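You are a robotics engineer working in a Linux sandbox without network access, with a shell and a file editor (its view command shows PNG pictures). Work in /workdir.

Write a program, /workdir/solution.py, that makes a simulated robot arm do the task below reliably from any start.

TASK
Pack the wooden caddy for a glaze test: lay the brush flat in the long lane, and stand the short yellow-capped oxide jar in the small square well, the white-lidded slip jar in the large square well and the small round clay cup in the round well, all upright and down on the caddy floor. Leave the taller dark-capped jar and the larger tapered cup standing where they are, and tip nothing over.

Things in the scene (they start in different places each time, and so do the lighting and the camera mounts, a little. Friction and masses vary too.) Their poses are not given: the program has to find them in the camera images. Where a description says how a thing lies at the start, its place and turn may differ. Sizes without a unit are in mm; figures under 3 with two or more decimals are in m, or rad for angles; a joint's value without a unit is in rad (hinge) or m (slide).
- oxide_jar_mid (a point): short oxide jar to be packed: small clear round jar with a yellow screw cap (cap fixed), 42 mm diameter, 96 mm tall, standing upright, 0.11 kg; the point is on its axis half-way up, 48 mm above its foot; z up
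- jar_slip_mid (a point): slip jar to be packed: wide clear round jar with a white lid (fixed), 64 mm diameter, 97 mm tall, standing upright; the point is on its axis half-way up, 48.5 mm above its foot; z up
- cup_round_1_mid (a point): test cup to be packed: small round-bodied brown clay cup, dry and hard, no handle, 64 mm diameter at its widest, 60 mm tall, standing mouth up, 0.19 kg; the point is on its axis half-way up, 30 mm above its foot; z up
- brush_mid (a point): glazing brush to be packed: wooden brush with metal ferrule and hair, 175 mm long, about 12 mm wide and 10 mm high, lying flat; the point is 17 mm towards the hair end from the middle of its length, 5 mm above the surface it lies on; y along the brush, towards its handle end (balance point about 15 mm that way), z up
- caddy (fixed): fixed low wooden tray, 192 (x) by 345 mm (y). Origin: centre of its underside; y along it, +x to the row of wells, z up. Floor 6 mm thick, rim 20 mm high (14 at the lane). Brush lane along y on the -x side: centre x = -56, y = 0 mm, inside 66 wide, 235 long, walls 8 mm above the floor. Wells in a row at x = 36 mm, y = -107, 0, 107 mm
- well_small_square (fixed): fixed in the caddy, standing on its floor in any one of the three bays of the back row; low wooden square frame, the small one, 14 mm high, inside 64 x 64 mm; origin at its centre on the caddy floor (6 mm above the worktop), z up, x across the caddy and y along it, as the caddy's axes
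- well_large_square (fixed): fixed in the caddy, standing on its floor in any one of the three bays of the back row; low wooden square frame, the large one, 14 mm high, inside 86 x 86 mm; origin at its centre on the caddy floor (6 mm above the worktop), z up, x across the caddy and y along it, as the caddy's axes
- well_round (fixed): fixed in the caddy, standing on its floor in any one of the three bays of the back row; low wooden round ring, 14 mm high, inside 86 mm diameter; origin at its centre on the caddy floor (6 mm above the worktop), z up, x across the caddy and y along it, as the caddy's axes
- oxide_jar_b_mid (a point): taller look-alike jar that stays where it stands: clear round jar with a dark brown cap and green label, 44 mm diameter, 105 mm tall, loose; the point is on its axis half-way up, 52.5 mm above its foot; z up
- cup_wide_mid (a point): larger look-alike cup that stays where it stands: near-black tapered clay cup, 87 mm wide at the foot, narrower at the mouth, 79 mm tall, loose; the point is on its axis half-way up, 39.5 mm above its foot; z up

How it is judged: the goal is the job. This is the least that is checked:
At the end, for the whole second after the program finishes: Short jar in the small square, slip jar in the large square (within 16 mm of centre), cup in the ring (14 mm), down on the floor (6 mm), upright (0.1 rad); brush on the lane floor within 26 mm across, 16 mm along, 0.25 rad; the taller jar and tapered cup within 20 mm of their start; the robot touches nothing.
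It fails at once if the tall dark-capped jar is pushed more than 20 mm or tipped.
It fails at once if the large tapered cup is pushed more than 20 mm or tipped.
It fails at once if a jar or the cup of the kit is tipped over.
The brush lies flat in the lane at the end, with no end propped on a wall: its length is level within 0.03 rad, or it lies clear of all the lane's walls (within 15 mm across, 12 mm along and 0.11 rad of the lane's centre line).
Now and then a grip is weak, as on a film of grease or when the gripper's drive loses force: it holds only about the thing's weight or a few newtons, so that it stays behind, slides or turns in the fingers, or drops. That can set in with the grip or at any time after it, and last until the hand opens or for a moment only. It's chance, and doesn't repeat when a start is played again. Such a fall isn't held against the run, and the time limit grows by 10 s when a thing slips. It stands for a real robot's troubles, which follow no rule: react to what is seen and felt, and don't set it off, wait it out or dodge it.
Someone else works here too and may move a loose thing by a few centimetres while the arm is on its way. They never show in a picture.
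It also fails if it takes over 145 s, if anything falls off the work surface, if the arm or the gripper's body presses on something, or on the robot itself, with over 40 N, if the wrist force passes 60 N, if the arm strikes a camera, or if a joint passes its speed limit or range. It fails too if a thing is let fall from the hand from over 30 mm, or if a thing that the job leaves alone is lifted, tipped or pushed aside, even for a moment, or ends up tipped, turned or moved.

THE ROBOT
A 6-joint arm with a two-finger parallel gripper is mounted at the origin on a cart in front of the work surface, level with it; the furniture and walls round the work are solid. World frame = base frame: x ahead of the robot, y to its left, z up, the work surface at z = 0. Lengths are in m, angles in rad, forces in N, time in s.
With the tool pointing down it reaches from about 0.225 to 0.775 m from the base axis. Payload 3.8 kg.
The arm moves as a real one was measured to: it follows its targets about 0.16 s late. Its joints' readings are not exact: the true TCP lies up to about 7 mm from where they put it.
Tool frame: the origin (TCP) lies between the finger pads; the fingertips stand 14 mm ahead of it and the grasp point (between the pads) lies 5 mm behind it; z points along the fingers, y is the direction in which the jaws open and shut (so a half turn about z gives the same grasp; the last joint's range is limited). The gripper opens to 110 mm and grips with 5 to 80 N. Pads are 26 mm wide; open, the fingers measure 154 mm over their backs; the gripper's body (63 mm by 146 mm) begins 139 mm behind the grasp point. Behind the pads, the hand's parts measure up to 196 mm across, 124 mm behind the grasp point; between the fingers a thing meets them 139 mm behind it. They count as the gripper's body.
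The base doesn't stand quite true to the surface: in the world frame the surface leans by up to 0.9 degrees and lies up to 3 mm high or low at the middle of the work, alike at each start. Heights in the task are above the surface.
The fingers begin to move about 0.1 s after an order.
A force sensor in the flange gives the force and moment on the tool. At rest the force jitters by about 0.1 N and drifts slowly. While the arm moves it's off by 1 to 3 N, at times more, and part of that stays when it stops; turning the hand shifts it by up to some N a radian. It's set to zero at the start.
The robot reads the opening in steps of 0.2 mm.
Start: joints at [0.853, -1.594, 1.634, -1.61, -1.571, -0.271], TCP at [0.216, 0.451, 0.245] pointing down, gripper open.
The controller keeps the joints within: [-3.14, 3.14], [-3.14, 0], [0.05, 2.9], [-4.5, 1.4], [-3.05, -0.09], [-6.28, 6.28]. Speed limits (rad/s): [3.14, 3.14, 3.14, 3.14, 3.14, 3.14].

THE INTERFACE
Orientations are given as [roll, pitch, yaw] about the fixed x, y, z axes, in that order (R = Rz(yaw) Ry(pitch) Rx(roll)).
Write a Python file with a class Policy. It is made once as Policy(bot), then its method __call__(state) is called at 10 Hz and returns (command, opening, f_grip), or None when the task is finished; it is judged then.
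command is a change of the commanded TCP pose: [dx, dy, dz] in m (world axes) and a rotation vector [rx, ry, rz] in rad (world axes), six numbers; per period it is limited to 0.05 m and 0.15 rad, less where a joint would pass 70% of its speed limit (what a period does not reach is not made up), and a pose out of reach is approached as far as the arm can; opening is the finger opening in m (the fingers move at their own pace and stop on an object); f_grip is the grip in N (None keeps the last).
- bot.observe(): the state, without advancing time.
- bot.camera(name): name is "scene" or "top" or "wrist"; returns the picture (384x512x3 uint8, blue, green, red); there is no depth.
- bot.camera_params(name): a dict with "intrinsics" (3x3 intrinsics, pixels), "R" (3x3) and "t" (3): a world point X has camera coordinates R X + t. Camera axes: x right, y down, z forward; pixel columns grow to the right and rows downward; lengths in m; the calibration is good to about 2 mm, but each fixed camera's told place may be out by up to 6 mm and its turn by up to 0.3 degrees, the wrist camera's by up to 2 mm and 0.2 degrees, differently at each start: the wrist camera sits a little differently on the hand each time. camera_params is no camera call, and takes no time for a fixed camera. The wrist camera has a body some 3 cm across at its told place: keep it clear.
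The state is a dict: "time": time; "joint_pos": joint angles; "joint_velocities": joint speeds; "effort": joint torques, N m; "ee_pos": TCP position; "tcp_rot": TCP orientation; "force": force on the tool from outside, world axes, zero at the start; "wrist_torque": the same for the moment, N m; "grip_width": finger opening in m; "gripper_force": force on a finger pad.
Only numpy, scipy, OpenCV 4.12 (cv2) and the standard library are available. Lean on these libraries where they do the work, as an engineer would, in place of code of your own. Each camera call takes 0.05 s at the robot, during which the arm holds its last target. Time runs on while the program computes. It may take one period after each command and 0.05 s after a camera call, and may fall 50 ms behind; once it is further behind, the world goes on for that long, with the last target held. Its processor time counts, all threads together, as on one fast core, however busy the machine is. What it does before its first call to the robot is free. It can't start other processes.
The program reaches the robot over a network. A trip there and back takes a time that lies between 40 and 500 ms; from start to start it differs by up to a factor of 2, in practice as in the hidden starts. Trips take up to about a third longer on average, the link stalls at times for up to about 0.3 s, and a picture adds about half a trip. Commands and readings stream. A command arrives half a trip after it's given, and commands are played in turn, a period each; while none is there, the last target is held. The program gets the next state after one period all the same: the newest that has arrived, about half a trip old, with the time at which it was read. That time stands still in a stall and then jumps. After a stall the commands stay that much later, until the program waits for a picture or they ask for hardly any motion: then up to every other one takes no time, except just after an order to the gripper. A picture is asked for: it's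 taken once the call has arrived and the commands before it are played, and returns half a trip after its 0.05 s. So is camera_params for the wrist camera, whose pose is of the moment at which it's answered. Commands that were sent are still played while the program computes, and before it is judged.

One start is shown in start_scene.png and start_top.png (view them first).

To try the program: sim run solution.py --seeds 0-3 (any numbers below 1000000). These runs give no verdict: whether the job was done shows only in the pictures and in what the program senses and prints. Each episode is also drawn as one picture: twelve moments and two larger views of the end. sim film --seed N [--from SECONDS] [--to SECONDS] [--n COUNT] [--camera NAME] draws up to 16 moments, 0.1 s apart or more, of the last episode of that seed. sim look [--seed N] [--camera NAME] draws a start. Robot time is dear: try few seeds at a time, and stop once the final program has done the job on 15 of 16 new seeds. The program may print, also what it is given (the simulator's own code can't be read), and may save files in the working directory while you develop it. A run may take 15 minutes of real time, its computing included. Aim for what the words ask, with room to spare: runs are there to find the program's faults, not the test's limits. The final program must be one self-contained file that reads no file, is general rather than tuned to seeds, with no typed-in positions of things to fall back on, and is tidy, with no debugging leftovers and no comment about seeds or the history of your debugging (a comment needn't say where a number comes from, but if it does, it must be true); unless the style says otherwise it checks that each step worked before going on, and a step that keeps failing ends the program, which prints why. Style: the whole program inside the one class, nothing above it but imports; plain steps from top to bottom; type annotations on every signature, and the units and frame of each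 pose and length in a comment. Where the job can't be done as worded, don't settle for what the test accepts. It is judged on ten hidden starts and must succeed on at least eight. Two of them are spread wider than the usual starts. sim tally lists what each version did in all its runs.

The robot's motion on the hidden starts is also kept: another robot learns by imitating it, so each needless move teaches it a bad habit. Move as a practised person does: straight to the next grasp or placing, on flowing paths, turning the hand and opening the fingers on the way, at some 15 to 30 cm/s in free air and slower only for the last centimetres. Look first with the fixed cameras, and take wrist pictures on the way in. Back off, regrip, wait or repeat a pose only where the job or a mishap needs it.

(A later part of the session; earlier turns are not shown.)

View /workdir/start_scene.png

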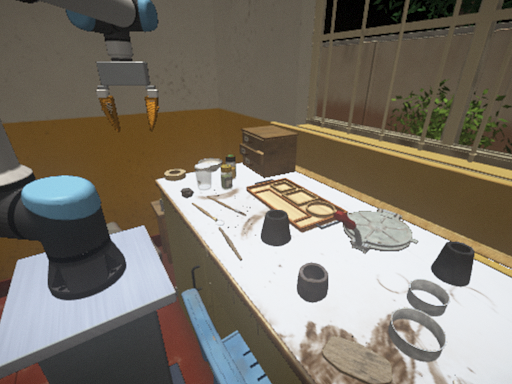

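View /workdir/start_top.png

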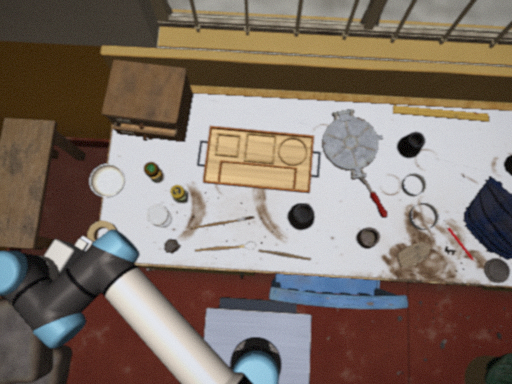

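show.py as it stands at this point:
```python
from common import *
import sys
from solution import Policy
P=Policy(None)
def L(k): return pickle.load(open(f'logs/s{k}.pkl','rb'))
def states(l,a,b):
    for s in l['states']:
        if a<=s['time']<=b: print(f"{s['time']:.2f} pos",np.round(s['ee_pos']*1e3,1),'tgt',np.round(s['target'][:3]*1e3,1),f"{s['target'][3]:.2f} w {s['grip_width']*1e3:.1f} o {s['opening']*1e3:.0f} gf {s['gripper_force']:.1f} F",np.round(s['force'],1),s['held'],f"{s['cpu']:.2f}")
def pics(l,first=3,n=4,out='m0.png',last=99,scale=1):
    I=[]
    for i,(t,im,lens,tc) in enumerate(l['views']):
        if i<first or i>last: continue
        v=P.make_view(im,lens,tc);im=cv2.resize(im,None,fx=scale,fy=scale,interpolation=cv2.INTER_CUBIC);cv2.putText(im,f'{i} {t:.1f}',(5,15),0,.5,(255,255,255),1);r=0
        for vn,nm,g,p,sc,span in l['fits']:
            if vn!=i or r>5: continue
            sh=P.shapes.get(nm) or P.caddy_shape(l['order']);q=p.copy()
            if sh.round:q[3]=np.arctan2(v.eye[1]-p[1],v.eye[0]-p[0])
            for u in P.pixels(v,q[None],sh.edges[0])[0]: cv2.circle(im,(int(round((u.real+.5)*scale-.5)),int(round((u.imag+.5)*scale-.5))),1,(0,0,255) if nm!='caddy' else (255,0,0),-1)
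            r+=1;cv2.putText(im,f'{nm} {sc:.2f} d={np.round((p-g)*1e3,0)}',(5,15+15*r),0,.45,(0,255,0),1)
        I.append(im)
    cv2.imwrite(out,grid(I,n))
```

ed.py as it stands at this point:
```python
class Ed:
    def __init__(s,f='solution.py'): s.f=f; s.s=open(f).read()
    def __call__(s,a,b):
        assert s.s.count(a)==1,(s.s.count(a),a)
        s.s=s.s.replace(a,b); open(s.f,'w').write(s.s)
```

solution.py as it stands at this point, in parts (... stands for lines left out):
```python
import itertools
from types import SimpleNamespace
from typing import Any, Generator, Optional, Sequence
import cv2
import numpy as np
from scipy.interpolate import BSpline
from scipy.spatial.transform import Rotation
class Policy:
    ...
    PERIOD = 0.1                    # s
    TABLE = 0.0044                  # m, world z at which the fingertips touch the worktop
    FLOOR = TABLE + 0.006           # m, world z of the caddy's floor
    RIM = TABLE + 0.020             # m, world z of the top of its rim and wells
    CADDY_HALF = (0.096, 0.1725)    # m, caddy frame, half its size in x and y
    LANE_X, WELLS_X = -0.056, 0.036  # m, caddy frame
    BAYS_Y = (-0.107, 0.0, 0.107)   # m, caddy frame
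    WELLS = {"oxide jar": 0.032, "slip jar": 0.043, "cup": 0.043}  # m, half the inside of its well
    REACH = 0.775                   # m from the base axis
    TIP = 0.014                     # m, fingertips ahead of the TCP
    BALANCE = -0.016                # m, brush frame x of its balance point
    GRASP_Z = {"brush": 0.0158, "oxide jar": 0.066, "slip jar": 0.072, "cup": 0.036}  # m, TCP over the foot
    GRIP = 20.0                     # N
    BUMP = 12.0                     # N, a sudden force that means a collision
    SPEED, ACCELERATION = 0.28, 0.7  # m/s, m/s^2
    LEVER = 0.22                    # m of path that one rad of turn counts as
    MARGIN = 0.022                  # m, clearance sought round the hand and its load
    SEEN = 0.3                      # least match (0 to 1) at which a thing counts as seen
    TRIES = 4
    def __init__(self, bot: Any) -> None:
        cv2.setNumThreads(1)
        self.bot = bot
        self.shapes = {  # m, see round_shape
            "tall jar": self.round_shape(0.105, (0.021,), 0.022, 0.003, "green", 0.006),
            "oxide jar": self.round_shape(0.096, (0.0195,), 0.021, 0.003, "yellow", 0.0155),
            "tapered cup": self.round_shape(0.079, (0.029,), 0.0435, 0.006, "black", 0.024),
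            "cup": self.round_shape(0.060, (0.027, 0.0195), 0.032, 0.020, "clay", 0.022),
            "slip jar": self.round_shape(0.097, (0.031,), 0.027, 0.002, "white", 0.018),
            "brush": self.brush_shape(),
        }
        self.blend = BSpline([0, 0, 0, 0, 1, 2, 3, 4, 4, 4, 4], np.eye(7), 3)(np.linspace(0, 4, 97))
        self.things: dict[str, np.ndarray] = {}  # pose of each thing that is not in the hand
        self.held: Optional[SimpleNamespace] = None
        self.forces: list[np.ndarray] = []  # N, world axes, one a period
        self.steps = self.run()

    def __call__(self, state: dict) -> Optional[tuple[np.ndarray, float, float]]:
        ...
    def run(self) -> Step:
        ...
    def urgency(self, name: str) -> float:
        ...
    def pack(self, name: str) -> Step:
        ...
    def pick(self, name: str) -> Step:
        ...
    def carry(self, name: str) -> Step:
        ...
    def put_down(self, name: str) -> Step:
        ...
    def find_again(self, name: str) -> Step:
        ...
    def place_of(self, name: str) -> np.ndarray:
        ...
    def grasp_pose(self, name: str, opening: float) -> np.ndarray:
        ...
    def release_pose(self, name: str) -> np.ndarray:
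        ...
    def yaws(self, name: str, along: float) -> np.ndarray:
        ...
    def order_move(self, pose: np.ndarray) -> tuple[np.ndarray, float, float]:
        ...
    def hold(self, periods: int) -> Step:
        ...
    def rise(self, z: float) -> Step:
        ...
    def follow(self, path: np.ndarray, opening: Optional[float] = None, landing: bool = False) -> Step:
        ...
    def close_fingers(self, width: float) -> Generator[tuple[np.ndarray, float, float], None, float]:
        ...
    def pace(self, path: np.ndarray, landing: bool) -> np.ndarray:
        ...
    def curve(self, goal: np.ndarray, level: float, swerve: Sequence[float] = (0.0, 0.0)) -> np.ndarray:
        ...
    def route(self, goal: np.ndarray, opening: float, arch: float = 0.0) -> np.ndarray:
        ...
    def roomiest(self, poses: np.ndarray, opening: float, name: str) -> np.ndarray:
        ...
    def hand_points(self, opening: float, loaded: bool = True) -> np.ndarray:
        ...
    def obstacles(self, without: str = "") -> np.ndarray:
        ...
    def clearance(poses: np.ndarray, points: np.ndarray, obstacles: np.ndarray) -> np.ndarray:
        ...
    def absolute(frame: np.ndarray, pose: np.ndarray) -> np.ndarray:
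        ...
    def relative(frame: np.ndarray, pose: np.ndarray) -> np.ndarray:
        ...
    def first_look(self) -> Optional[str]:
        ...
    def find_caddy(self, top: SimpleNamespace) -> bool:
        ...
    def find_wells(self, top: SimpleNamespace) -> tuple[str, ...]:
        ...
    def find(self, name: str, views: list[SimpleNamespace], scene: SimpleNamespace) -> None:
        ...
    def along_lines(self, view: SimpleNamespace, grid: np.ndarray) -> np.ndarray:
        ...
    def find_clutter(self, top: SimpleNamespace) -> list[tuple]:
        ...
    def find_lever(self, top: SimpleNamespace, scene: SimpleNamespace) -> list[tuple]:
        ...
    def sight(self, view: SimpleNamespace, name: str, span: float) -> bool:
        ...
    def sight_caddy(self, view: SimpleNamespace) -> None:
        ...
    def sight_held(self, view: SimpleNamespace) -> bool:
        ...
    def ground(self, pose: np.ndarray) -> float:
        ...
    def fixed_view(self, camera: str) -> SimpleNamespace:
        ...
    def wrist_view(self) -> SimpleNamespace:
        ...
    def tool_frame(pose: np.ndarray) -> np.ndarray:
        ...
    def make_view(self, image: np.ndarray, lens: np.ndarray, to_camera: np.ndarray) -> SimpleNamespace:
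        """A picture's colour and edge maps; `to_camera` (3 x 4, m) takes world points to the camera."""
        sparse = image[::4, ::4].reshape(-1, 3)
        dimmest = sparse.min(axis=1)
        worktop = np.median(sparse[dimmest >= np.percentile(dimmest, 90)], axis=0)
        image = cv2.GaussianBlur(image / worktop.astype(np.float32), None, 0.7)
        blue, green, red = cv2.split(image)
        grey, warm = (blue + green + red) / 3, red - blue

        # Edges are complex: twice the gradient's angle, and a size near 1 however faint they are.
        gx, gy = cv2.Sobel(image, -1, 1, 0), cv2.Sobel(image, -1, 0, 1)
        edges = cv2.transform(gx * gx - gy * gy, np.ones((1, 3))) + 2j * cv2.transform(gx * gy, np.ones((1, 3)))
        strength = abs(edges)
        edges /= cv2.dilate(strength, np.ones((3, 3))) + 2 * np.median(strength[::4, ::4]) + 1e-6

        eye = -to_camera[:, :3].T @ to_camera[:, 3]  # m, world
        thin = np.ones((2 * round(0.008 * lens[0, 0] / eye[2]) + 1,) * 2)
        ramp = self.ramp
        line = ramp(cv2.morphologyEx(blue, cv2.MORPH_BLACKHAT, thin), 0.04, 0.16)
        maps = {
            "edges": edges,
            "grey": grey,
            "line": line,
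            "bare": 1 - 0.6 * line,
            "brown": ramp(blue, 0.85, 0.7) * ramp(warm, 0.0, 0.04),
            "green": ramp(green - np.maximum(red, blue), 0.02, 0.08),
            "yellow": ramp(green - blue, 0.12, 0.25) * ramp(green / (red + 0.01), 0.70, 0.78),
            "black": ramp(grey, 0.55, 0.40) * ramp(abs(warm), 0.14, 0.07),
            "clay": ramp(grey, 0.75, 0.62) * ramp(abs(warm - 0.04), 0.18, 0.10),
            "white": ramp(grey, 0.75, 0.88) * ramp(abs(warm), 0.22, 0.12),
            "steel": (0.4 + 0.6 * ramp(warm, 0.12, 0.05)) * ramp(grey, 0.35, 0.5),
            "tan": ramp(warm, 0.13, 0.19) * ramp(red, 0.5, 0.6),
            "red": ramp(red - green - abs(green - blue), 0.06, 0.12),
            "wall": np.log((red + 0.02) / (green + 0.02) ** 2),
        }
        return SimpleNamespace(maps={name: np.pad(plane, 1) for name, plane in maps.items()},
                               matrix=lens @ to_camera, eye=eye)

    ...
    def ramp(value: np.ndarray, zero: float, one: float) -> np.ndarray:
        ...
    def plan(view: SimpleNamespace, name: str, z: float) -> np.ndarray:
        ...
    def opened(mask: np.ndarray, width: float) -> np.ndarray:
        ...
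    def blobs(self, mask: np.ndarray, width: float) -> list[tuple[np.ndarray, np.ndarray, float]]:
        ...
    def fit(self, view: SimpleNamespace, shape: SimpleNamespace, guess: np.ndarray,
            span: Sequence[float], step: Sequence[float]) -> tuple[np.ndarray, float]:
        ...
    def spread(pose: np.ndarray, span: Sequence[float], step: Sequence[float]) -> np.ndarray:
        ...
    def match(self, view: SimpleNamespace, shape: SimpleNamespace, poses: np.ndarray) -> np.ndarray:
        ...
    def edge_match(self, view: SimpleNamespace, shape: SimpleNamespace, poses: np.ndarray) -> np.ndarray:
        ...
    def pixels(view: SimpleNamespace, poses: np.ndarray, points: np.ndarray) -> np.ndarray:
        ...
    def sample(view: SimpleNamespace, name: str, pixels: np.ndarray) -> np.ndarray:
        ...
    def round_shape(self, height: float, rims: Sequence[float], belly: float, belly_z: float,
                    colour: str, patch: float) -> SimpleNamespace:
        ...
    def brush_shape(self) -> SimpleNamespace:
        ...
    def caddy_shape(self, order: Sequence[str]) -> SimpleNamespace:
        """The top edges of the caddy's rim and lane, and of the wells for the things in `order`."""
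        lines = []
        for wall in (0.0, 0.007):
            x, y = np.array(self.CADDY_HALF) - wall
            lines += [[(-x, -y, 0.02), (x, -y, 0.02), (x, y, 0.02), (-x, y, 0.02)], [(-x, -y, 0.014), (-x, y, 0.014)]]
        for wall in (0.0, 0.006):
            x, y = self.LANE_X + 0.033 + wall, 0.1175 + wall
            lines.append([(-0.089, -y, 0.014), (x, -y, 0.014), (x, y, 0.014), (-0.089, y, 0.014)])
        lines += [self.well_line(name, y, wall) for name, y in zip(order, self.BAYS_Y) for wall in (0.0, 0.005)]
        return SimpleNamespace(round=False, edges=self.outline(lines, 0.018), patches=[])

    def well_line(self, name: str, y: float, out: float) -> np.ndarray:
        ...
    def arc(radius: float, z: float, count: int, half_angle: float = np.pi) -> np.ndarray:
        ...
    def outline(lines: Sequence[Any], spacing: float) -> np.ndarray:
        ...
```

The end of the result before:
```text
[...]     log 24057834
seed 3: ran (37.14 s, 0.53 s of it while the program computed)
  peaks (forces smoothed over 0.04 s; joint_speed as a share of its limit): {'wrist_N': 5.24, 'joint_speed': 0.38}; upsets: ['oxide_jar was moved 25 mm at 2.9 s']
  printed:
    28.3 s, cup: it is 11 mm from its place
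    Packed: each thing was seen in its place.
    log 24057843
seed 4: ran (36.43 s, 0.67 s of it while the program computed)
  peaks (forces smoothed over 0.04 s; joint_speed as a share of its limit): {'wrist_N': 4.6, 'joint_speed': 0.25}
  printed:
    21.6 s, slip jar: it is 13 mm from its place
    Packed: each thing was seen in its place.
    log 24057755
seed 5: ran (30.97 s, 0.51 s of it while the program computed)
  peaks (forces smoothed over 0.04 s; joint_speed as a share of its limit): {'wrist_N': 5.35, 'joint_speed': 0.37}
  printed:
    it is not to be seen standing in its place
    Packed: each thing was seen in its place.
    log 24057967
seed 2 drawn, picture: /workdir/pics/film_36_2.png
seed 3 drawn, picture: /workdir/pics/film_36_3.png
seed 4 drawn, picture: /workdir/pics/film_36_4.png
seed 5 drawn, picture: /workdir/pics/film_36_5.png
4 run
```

```bash
cd /workdir; python3 -c "
from show import *
pics(L(3),3,4,'m0.png',14);pics(L(4),3,4,'m1.png',14)"
```

View /workdir/m0.png

View /workdir/m1.png

View /workdir/pics/film_36_2.png

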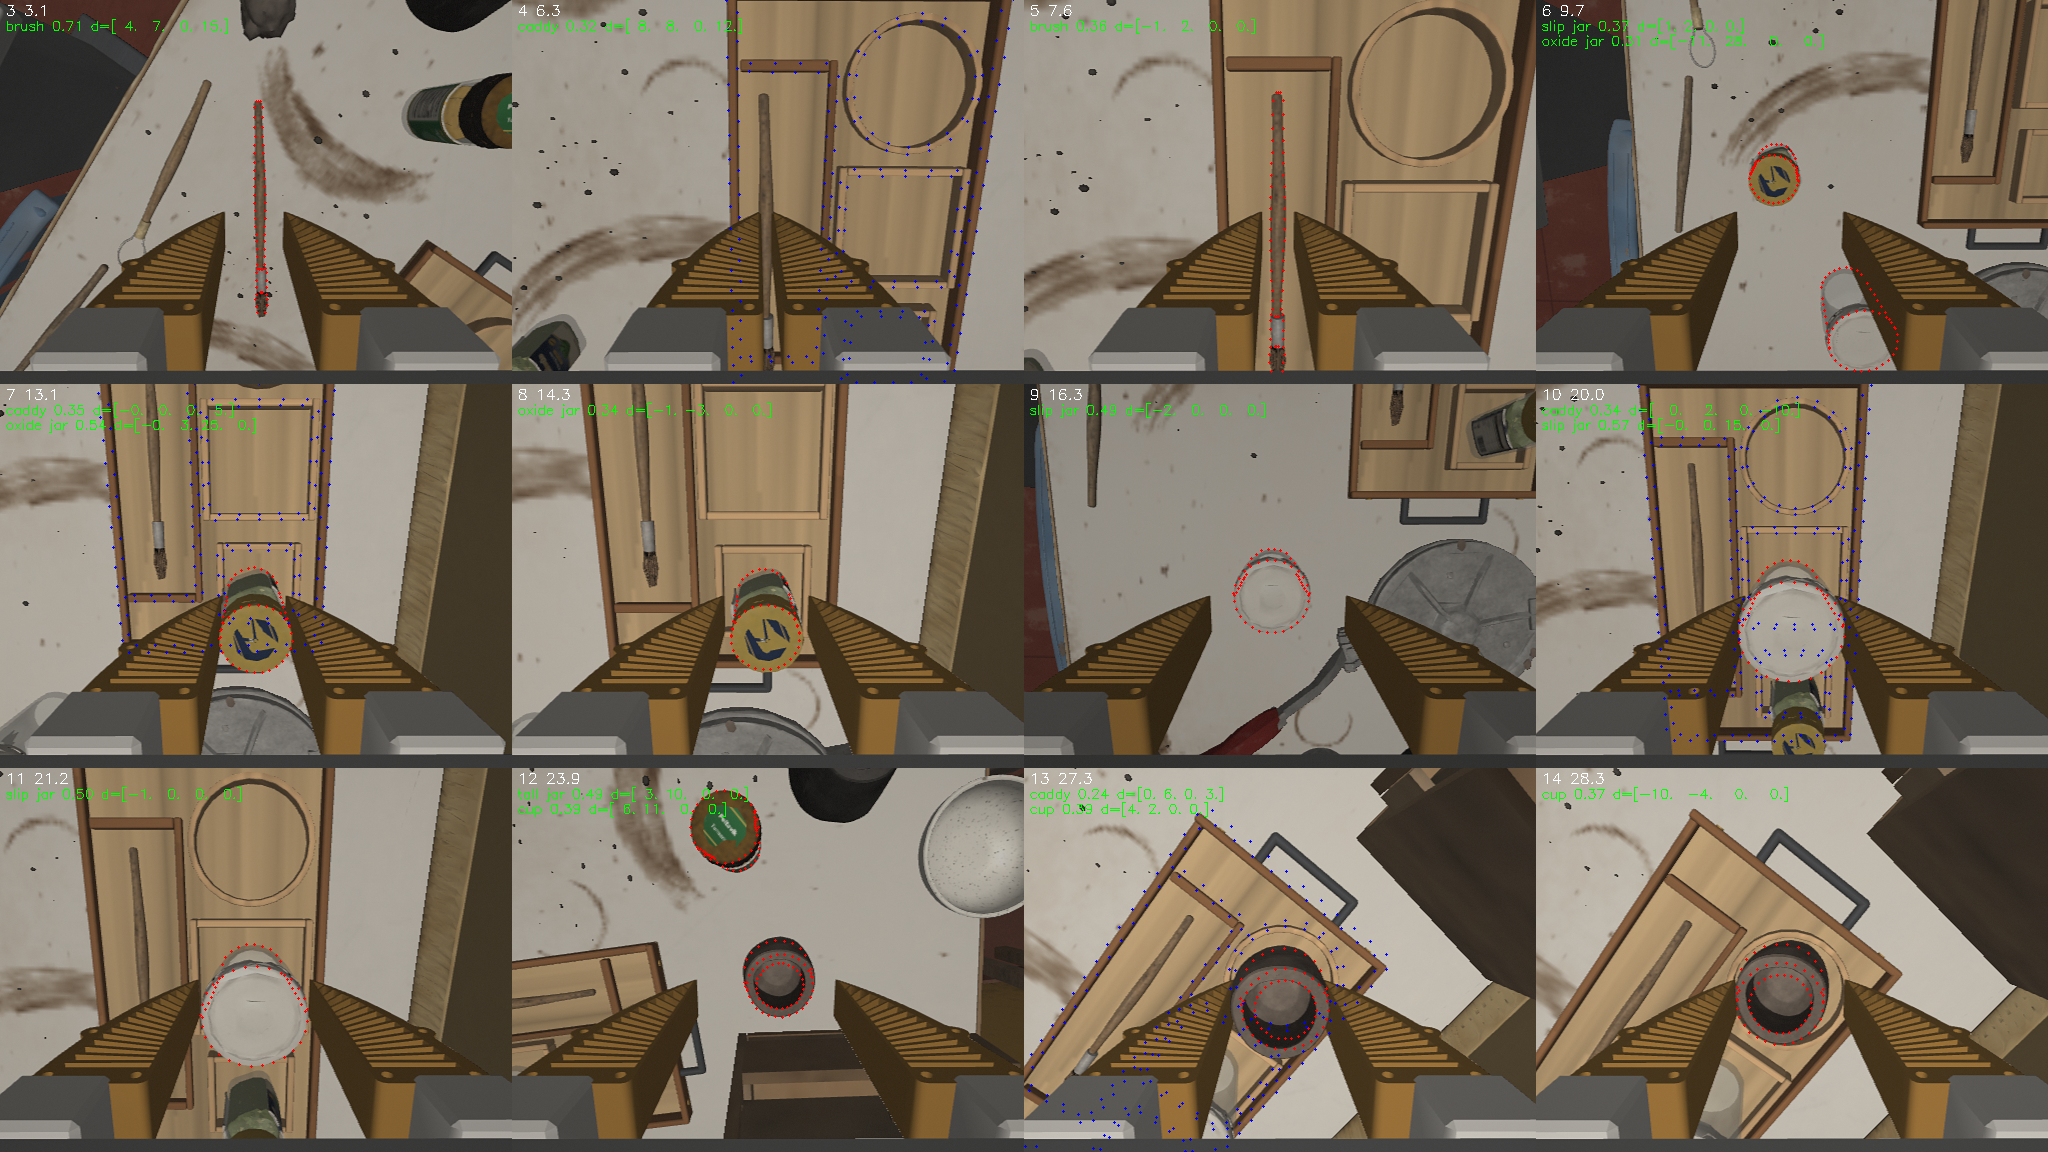

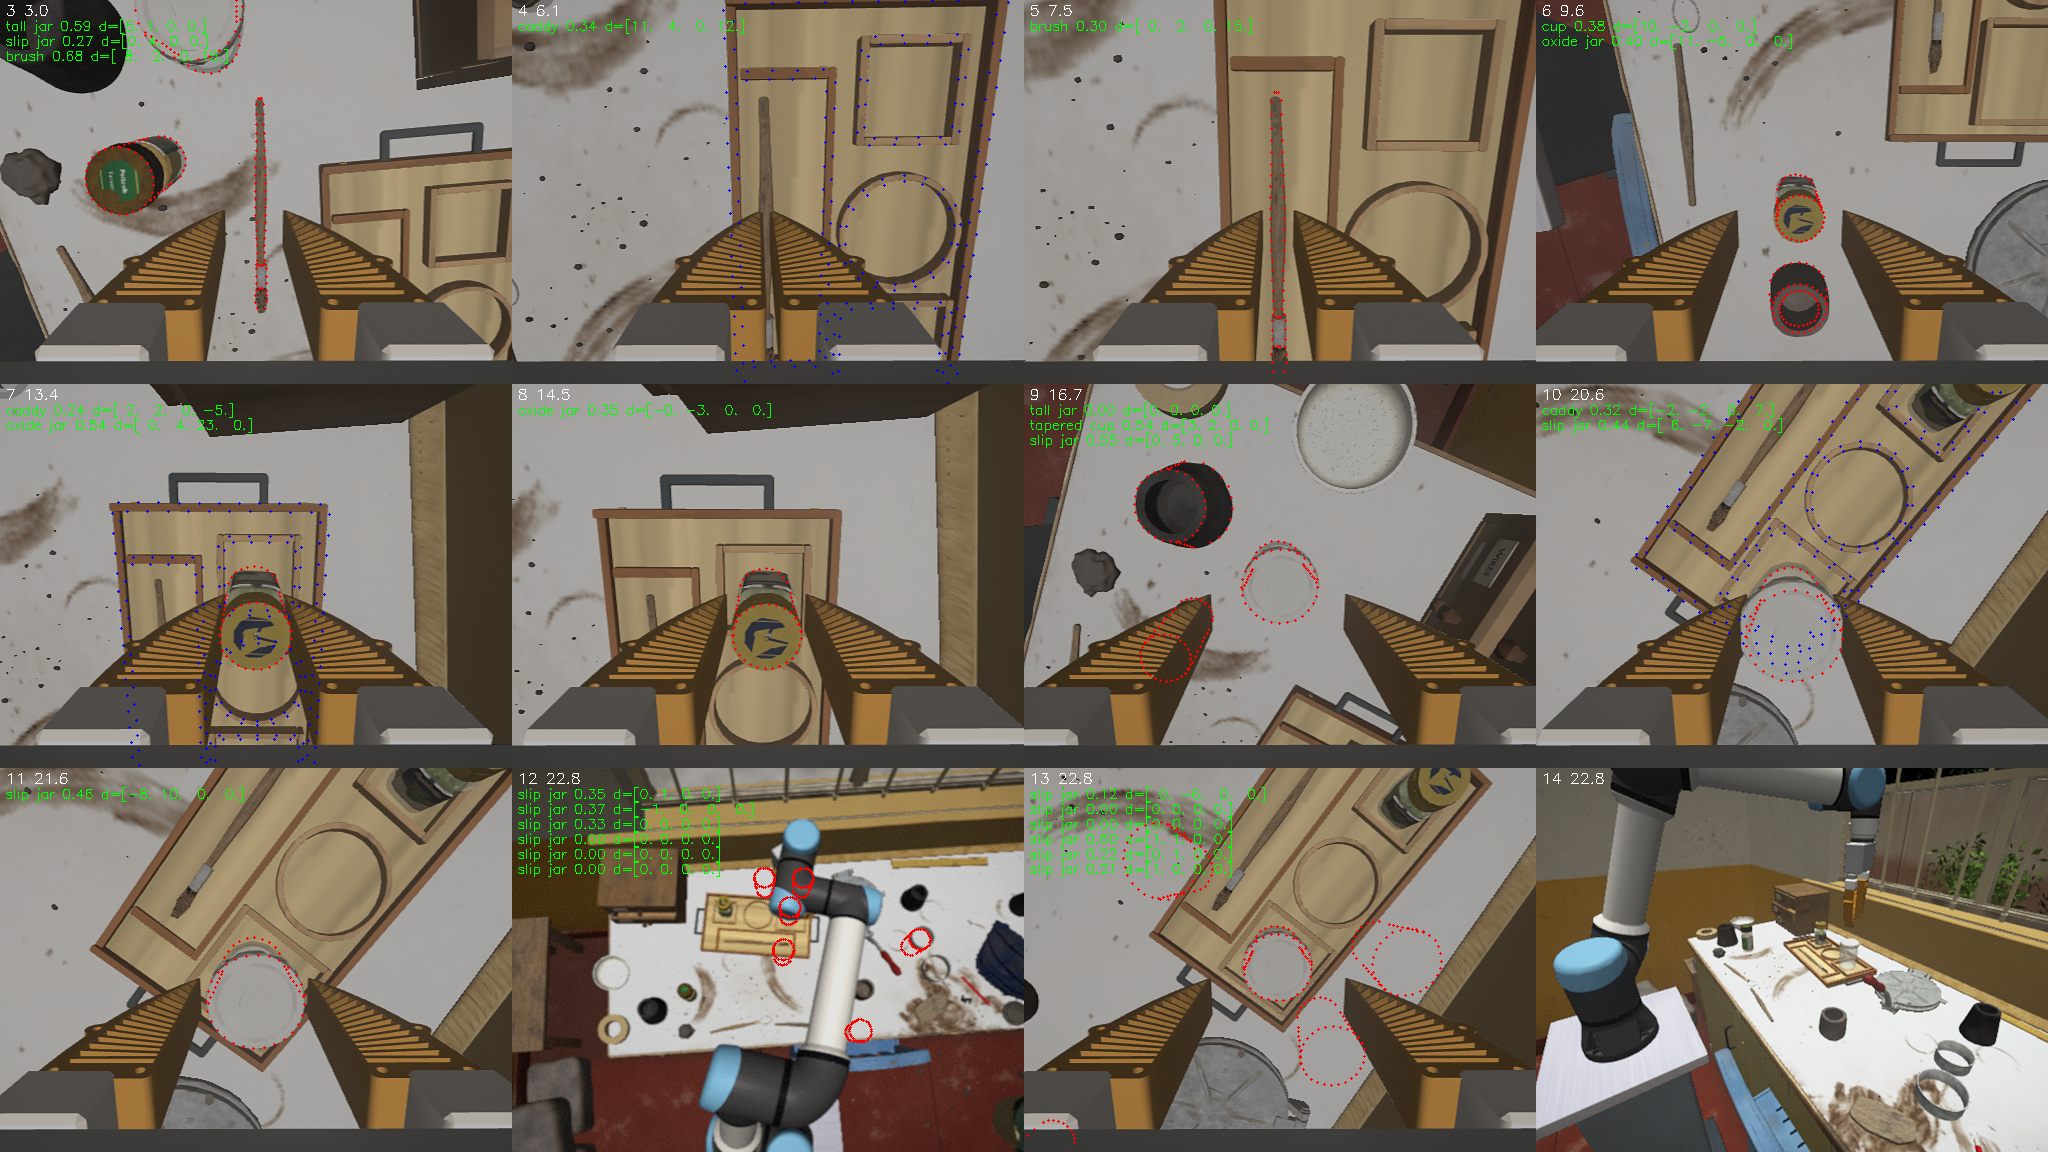

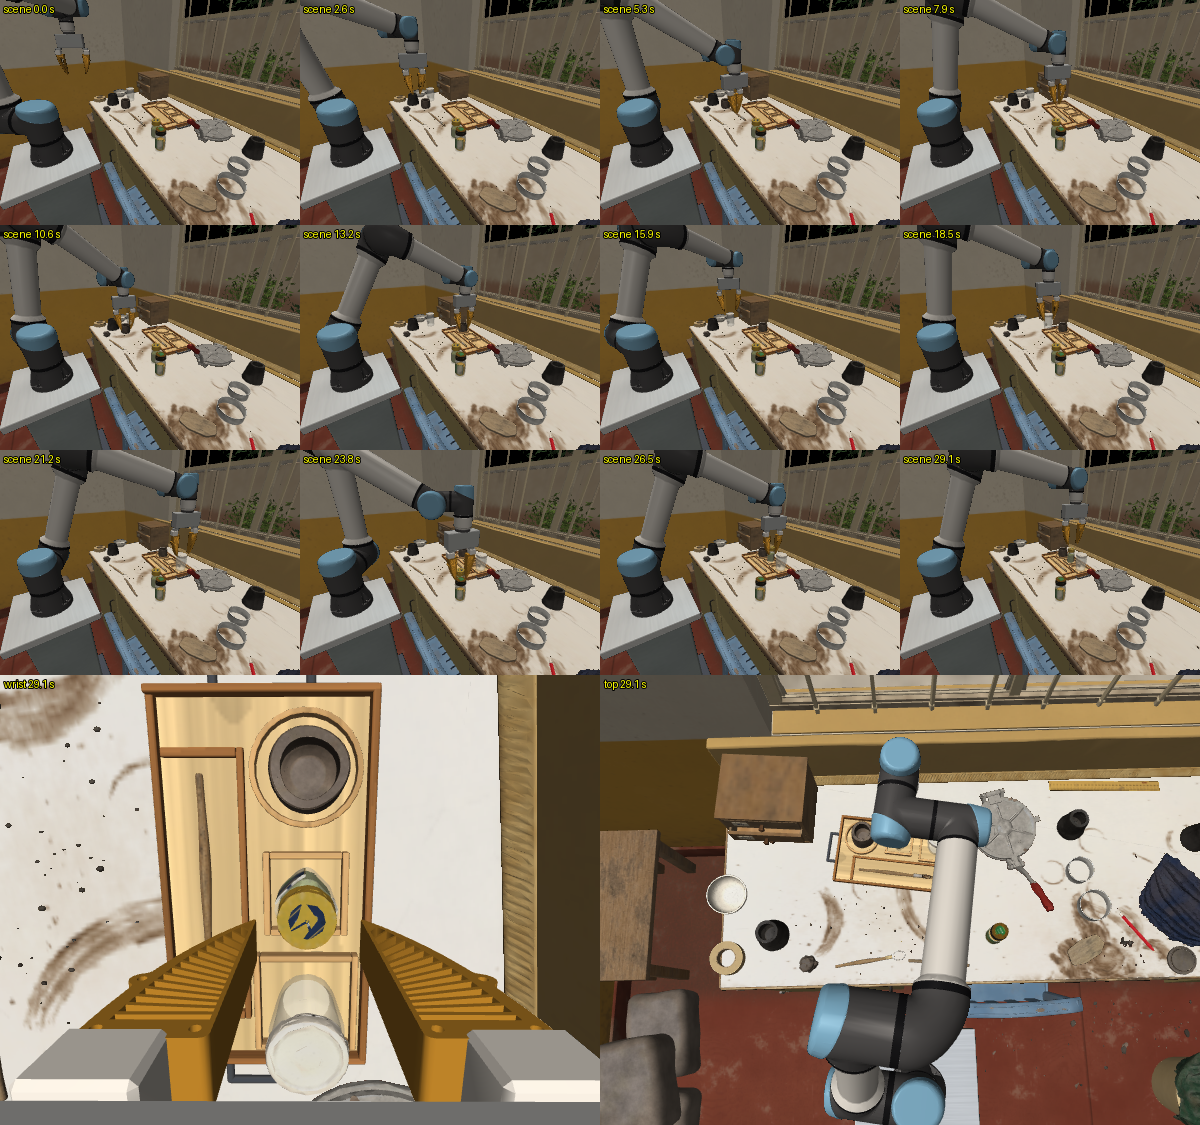

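```bash
cd /workdir; export OMP_NUM_THREADS=1 OPENBLAS_NUM_THREADS=1; cat > t5.py <<'E'
from show import *
I=[]
for name in ('oxide jar','slip jar','cup'):
  J=[]
  for k in (2,3,4,5):
    l=L(k)
    for vn,nm,g,p,sc,span in l['fits']:
      if nm==name and span[2]>0:
        t,im,lens,tc=l['views'][vn];cp=dict(intrinsics=lens,R=tc[:,:3],t=tc[:,3]);z=g[2]+.016+P.shapes[name].height
        o=ortho(im,cp,z,g[0]-.05,g[0]+.05,g[1]-.05,g[1]+.05,.0002)[:500,:500]
        o=cv2.convertScaleAbs(o,alpha=1.8 if name!='slip jar' else 3,beta=0 if name!='slip jar' else -300)
        for r in (.01,.02,.03):
          for a in np.arange(0,6.28,.3): cv2.circle(o,(int(250+r*5000*np.cos(a)),int(250+r*5000*np.sin(a))),1,(0,0,255),-1)
        J.append(o);break
  I+=J
cv2.imwrite('m0.png',grid(I,4))
E
python3 t5.py; python3 -c "
from show import *
for k in (2,3,4,5):
  l=L(k);print(k,{s['held']:round(s['grip_width']*1e3,1) for s in l['states'] if s['held'] and s['gripper_force']>19})
  for f in l['fits']:
    if f[0]>2 and f[1]=='caddy': print(f[0],f[3],round(f[4],2))
"
```

View /workdir/m0.png

```text
2 {'brush': 7.0, 'cup': 60.4, 'slip jar': 60.6, 'oxide jar': 45.3}
4 [0.6342 0.0347 0.0044 6.1501] 0.37
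7 [0.6347 0.0342 0.0044 6.1551] 0.28
10 [0.6337 0.0337 0.0044 6.1551] 0.33
13 [0.6347 0.0352 0.0044 6.1501] 0.33
3 {'brush': 7.0, 'oxide jar': 42.7, 'slip jar': 60.6, 'cup': 59.8}
4 [0.6741 0.0409 0.0044 0.0358] 0.32
7 [0.6736 0.0409 0.0044 0.0408] 0.35
10 [0.6741 0.0429 0.0044 0.0308] 0.34
13 [0.6741 0.0489 0.0044 0.0333] 0.24
19 [0.6736 0.0419 0.0044 0.0358] 0.28
4 {'brush': 5.0, 'oxide jar': 39.3, 'slip jar': 59.2, 'cup': 58.1}
4 [0.651  0.0485 0.0044 6.1538] 0.34
7 [0.653  0.05   0.0044 6.1488] 0.24
10 [0.651  0.048  0.0044 6.1563] 0.32
16 [0.651  0.0475 0.0044 6.1563] 0.32
19 [0.6515 0.0435 0.0044 6.1538] 0.25
5 {'brush': 7.0, 'cup': 60.3, 'slip jar': 60.6, 'oxide jar': 43.6}
4 [0.6404 0.0629 0.0044 6.2189] 0.29
7 [0.6409 0.0539 0.0044 6.2164] 0.34
10 [0.6409 0.0569 0.0044 6.2189] 0.27
13 [0.6409 0.0584 0.0044 6.2139] 0.28
```

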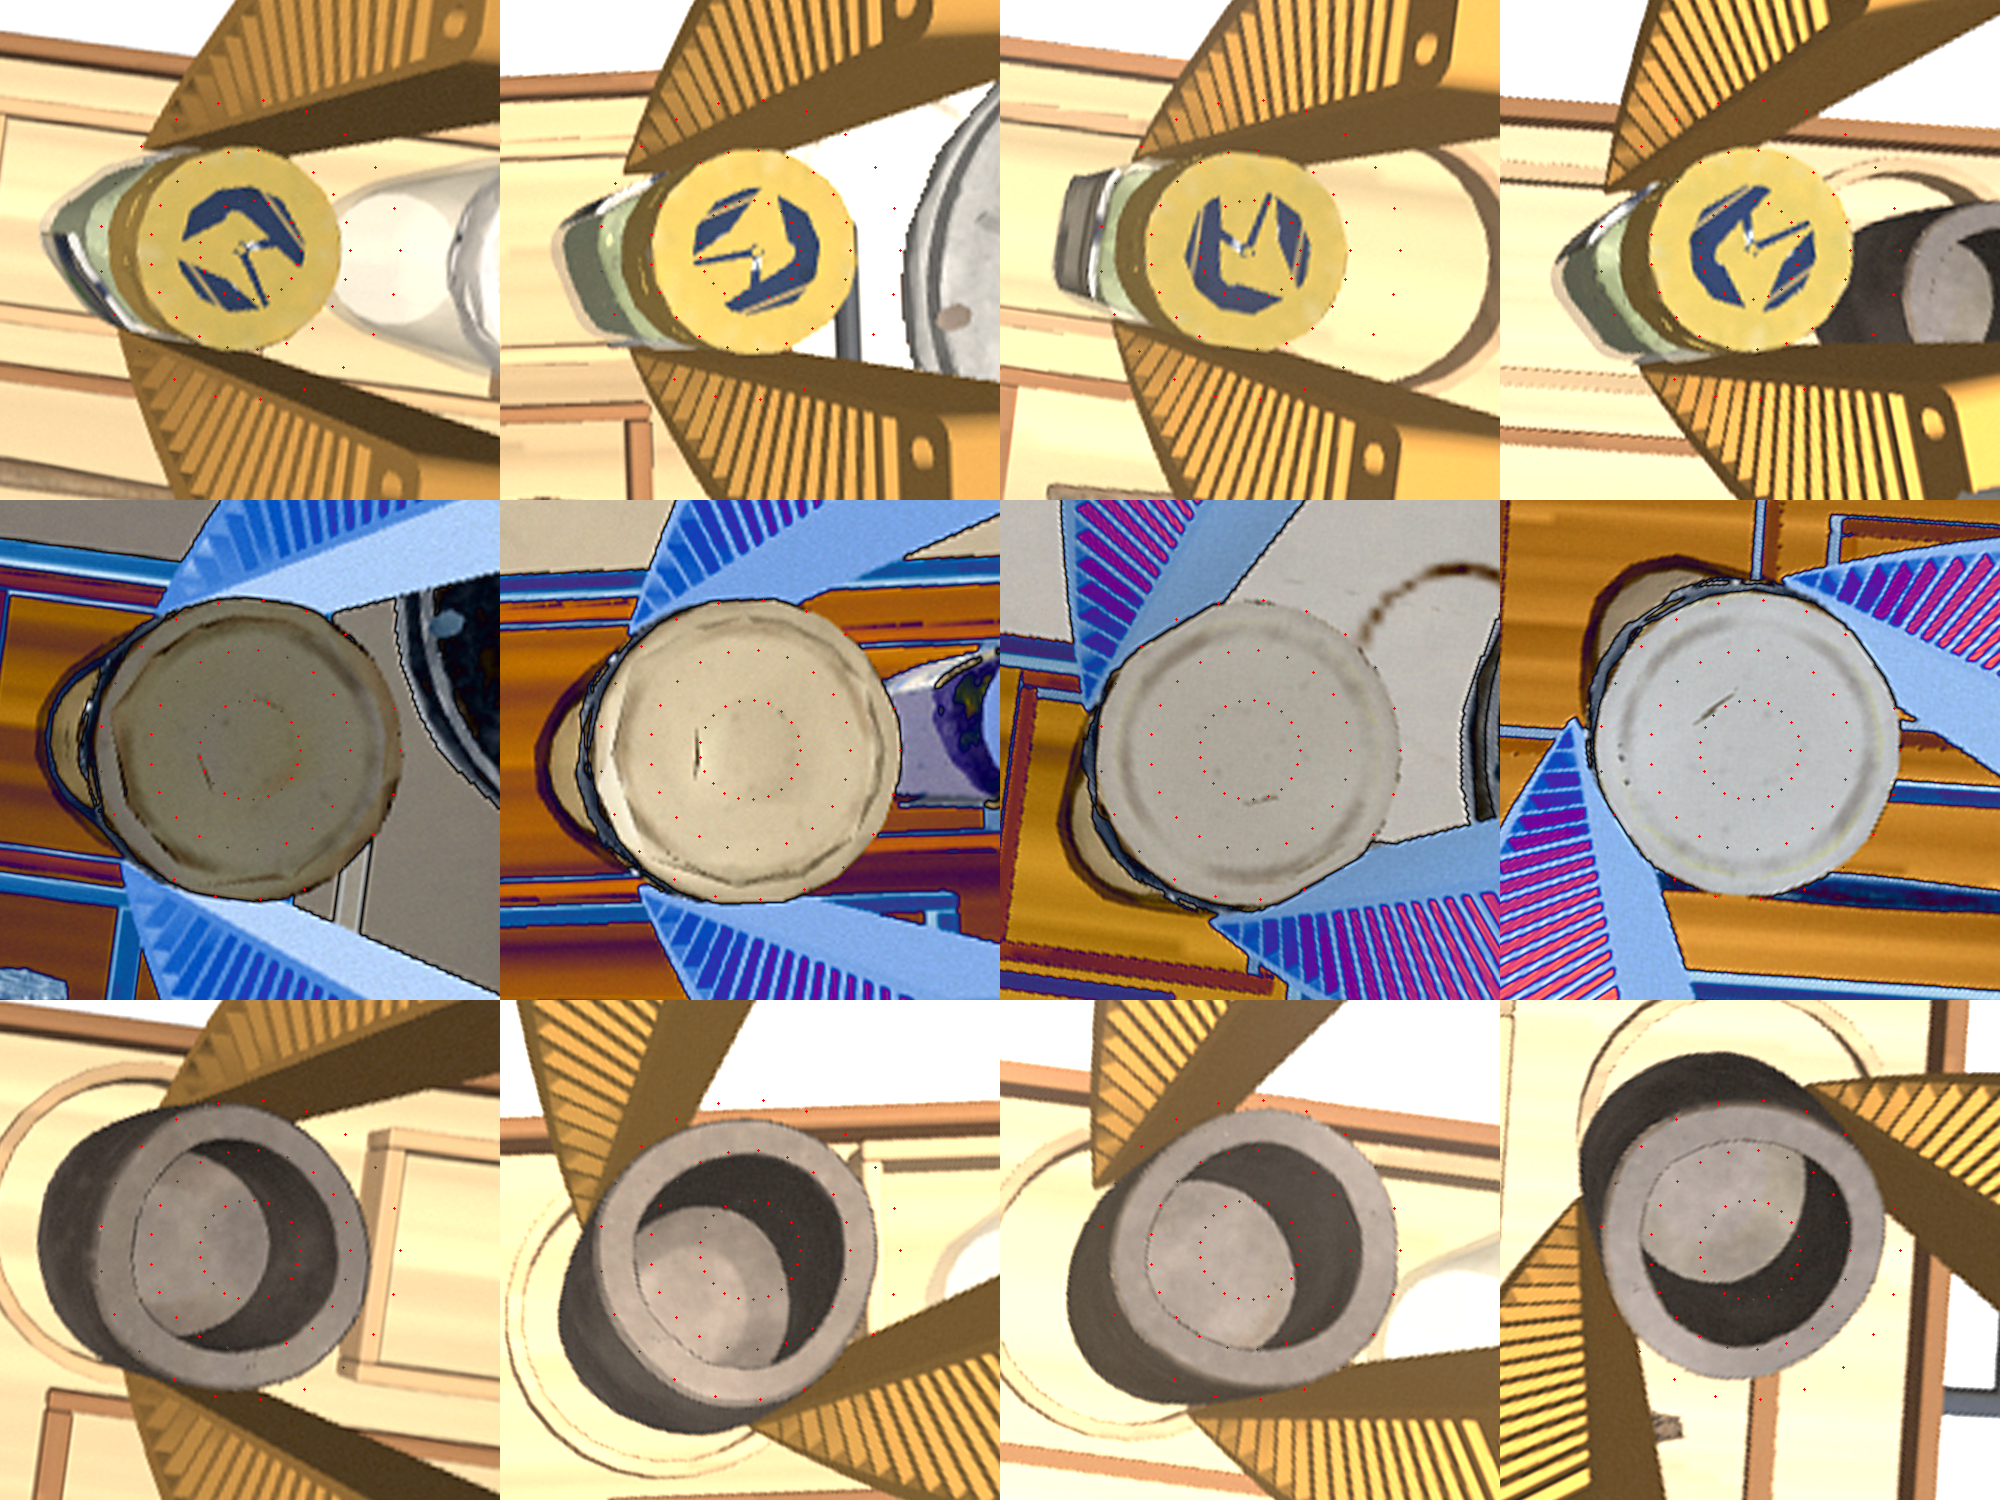

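```bash
cd /workdir; export OMP_NUM_THREADS=1 OPENBLAS_NUM_THREADS=1; python3 - <<'E'
from ed import Ed
rep=Ed()
rep('(0.096, (0.0195,), 0.021,','(0.096, (0.0203,), 0.021,')
rep('(0.060, (0.027, 0.0195), 0.032, 0.020,','(0.059, (0.0278, 0.0207), 0.031, 0.016,')
rep('(0.097, (0.031,), 0.027,','(0.097, (0.0303,), 0.027,')
rep('''        image = cv2.GaussianBlur(image / worktop.astype(np.float32), None, 0.7)
''','''        eye = -to_camera[:, :3].T @ to_camera[:, 3]  # m, world
        per_metre = lens[0, 0] / eye[2]  # pixels, on the worktop below the camera
        image = cv2.GaussianBlur(image / worktop.astype(np.float32), None, max(0.7, self.BL * per_metre))
''')
rep('''        eye = -to_camera[:, :3].T @ to_camera[:, 3]  # m, world
        thin = np.ones((2 * round(0.008 * lens[0, 0] / eye[2]) + 1,) * 2)
''','''        thin = np.ones((2 * round(0.008 * per_metre) + 1,) * 2)
''')
rep("np.ones((3, 3))) + 2 *","np.ones((3 if eye[2]>.42 else self.DI,)*2)) + 2 *")
rep("    TRIES = 4\n","    TRIES = 4\n    BL=.001\n    DI=3\n    FEET=1\n")
rep('''        return SimpleNamespace(round=False, edges=self.outline(lines, 0.018), patches=[])''','''        if self.FEET: lines += [np.array(line) * (1, 1, 0) + (0, 0, 0.006 * (count > 1)) for count, line in enumerate(lines)]
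        return SimpleNamespace(round=False, edges=self.outline(lines, 0.018), patches=[])''')
E
cat > t6.py <<'E'
from show import *
LL={k:L(k) for k in (2,3,4,5)}
for BL,DI,FEET in [(0,3,0),(0,3,1),(.001,3,0),(.001,3,1),(.001,5,1),(.0014,5,1)]:
  Policy.BL,Policy.DI,Policy.FEET=BL,DI,FEET;P=Policy(None);print('==',BL,DI,FEET);Z={};S={}
  for k,l in LL.items():
    tray=P.caddy_shape(l['order']);C=[];g0=None
    for vn,nm,g,p,sc,span in l['fits']:
      if vn<3 or l['views'][vn][2][0,0]>400 or span[0]==.012: continue
      v=P.make_view(*l['views'][vn][1:])
      if nm=='caddy':
        g0=g if g0 is None else g0
        q,s=P.fit(v,tray,g0,(.018,.018,0,.024),(.002,.002,0,.008))
        G=P.spread(q,(.01,.01,0,0),(.001,.001,0,0));m=P.match(v,tray,G);riv=m[np.hypot(*(G-q)[:,:2].T)>.004].max()
        C.append(f'{(q-g0)[0]*1e3:.1f},{(q-g0)[1]*1e3:.1f}({s:.2f} {riv/s:.2f})')
      elif span[2]>0:
        q,s=P.fit(v,P.shapes[nm],g,span,(.0015,.0015,.004,0));Z.setdefault(nm,[]).append(f'{(q-g)[2]*1e3-16:.0f}({s:.2f})')
      elif span[0]==.06:
        q,s=P.fit(v,P.shapes[nm],p,(.01,.01,0,.02),(.002,.002,0,.02*(nm=='brush')));S.setdefault(nm,[]).append(round(s,2))
    print(k,*C)
  print(Z);print(S)
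E
python3 t6.py
```

```text
== 0 3 0
2 1.5,0.5(0.37 0.74) 2.0,0.0(0.28 0.66) 1.0,-0.5(0.33 0.86) 2.0,1.0(0.34 0.77)
3 8.0,9.0(0.33 0.73) 8.0,9.5(0.33 0.84) 8.0,11.0(0.40 0.75) 8.5,9.0(0.29 0.70) 7.5,9.5(0.28 0.75)
4 10.5,3.5(0.34 0.69) 12.0,5.0(0.24 0.76) 10.5,3.0(0.33 0.72) 10.0,3.5(0.31 0.77) 11.5,4.0(0.29 0.79)
5 7.5,2.0(0.33 0.72) 8.0,-6.5(0.31 0.99) 8.5,2.5(0.27 0.73) 8.0,2.0(0.29 0.77)
{'cup': ['6(0.55)', '6(0.59)', '6(0.56)', '3(0.54)', '6(0.58)'], 'slip jar': ['4(0.47)', '3(0.51)', '-30(0.48)', '-32(0.49)', '2(0.57)'], 'oxide jar': ['2(0.61)', '3(0.60)', '-1(0.54)', '2(0.55)']}
{'brush': [0.64, 0.71, 0.75, 0.56], 'cup': [0.43, 0.4, 0.43, 0.47, 0.43], 'slip jar': [0.45, 0.47, 0.45, 0.53, 0.43], 'oxide jar': [0.56, 0.55, 0.59, 0.51]}
== 0 3 1
2 2.0,0.0(0.30 0.72) 2.0,0.0(0.25 0.73) 1.0,0.0(0.30 0.90) 2.0,0.5(0.31 0.79)
3 8.0,9.0(0.25 0.69) 8.0,8.5(0.31 0.82) 8.0,9.5(0.36 0.74) 8.5,9.0(0.24 0.77) 7.5,9.5(0.25 0.78)
4 10.5,3.5(0.26 0.75) 12.5,5.0(0.23 0.75) 11.0,3.0(0.31 0.84) 10.5,4.0(0.32 0.79) 11.5,4.0(0.29 0.81)
5 8.0,2.0(0.25 0.82) 8.0,-0.5(0.33 0.83) 8.5,2.5(0.26 0.68) 8.0,2.0(0.24 0.82)
{'cup': ['6(0.55)', '6(0.59)', '6(0.56)', '3(0.54)', '6(0.58)'], 'slip jar': ['4(0.47)', '3(0.51)', '-30(0.48)', '-32(0.49)', '2(0.57)'], 'oxide jar': ['2(0.61)', '3(0.60)', '-1(0.54)', '2(0.55)']}
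{'brush': [0.64, 0.71, 0.75, 0.56], 'cup': [0.43, 0.4, 0.43, 0.47, 0.43], 'slip jar': [0.45, 0.47, 0.45, 0.53, 0.43], 'oxide jar': [0.56, 0.55, 0.59, 0.51]}
== 0.001 3 0
2 1.5,0.5(0.39 0.75) 2.0,0.0(0.29 0.71) 1.5,0.0(0.34 0.86) 2.0,1.0(0.34 0.83)
3 8.0,9.0(0.33 0.76) 8.0,9.5(0.33 0.83) 8.0,11.0(0.41 0.80) 8.0,9.5(0.29 0.79) 7.5,9.5(0.28 0.77)
4 10.5,3.5(0.37 0.75) 12.5,5.0(0.25 0.78) 10.5,3.0(0.36 0.80) 10.5,4.5(0.34 0.85) 11.5,4.0(0.35 0.81)
5 7.5,2.0(0.35 0.81) 8.0,-6.0(0.37 0.89) 8.5,2.5(0.28 0.75) 8.0,2.0(0.31 0.80)
{'cup': ['6(0.63)', '6(0.68)', '6(0.62)', '4(0.58)', '5(0.64)'], 'slip jar': ['3(0.50)', '3(0.54)', '-23(0.47)', '-32(0.51)', '2(0.58)'], 'oxide jar': ['2(0.65)', '4(0.62)', '-1(0.58)', '2(0.59)']}
{'brush': [0.68, 0.75, 0.78, 0.61], 'cup': [0.46, 0.42, 0.47, 0.48, 0.46], 'slip jar': [0.46, 0.42, 0.47, 0.57, 0.44], 'oxide jar': [0.58, 0.57, 0.63, 0.55]}
== 0.001 3 1
2 2.0,0.0(0.33 0.75) 2.0,0.0(0.27 0.70) 1.0,0.0(0.31 0.89) 2.0,0.5(0.33 0.81)
3 8.0,8.5(0.27 0.72) 8.0,8.5(0.32 0.83) 8.0,10.0(0.37 0.75) 9.0,9.5(0.26 0.81) 7.5,9.0(0.26 0.82)
4 11.0,3.5(0.31 0.71) 12.5,5.0(0.23 0.81) 10.5,2.5(0.34 0.78) 10.5,2.5(0.34 0.83) 11.5,4.0(0.32 0.79)
5 8.0,2.0(0.30 0.80) 8.0,-0.5(0.38 0.87) 8.5,2.5(0.27 0.70) 8.0,2.5(0.27 0.85)
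{'cup': ['6(0.63)', '6(0.68)', '6(0.62)', '4(0.58)', '5(0.64)'], 'slip jar': ['3(0.50)', '3(0.54)', '-23(0.47)', '-32(0.51)', '2(0.58)'], 'oxide jar': ['2(0.65)', '4(0.62)', '-1(0.58)', '2(0.59)']}
{'brush': [0.68, 0.75, 0.78, 0.61], 'cup': [0.46, 0.42, 0.47, 0.48, 0.46], 'slip jar': [0.46, 0.42, 0.47, 0.57, 0.44], 'oxide jar': [0.58, 0.57, 0.63, 0.55]}
== 0.001 5 1
2 2.0,0.0(0.31 0.76) 2.0,0.0(0.25 0.68) 1.0,0.0(0.26 0.87) 2.0,0.5(0.28 0.80)
3 8.0,8.5(0.26 0.71) 8.0,8.5(0.29 0.83) 8.0,9.5(0.32 0.76) 9.0,9.5(0.23 0.83) 8.0,9.5(0.23 0.81)
4 11.0,3.5(0.28 0.70) 12.5,5.0(0.20 0.79) 10.5,3.0(0.31 0.82) 10.5,4.0(0.32 0.81) 11.5,4.0(0.28 0.85)
5 8.0,2.0(0.28 0.80) 8.0,-0.5(0.35 0.87) 8.5,2.5(0.25 0.71) 8.0,2.5(0.24 0.85)
{'cup': ['6(0.58)', '6(0.63)', '6(0.58)', '3(0.53)', '5(0.59)'], 'slip jar': ['3(0.46)', '4(0.50)', '-30(0.49)', '-29(0.49)', '2(0.53)'], 'oxide jar': ['2(0.60)', '3(0.57)', '-1(0.53)', '2(0.52)']}
{'brush': [0.65, 0.72, 0.75, 0.57], 'cup': [0.39, 0.37, 0.4, 0.44, 0.45], 'slip jar': [0.4, 0.34, 0.39, 0.46, 0.36], 'oxide jar': [0.53, 0.49, 0.58, 0.48]}
== 0.0014 5 1
2 2.0,0.0(0.34 0.78) 2.0,0.0(0.26 0.75) 1.5,0.0(0.28 0.89) 2.0,0.5(0.30 0.83)
3 8.0,8.5(0.28 0.77) 8.0,8.5(0.29 0.84) 8.5,10.0(0.33 0.85) 9.5,9.0(0.25 0.82) 8.0,9.0(0.25 0.77)
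4 11.0,3.5(0.32 0.76) 12.5,5.0(0.22 0.76) 10.5,3.0(0.34 0.87) 10.5,4.0(0.35 0.84) 11.5,4.0(0.31 0.87)
5 8.0,2.0(0.31 0.83) 8.0,-0.5(0.37 0.88) 8.5,2.5(0.25 0.76) 8.0,2.5(0.27 0.89)
{'cup': ['6(0.63)', '6(0.66)', '6(0.63)', '4(0.55)', '5(0.64)'], 'slip jar': ['3(0.49)', '4(0.54)', '-23(0.43)', '-32(0.41)', '1(0.58)'], 'oxide jar': ['2(0.64)', '4(0.59)', '-1(0.57)', '2(0.56)']}
{'brush': [0.67, 0.75, 0.77, 0.62], 'cup': [0.45, 0.45, 0.44, 0.47, 0.51], 'slip jar': [0.44, 0.4, 0.4, 0.5, 0.37], 'oxide jar': [0.6, 0.51, 0.64, 0.55]}
```

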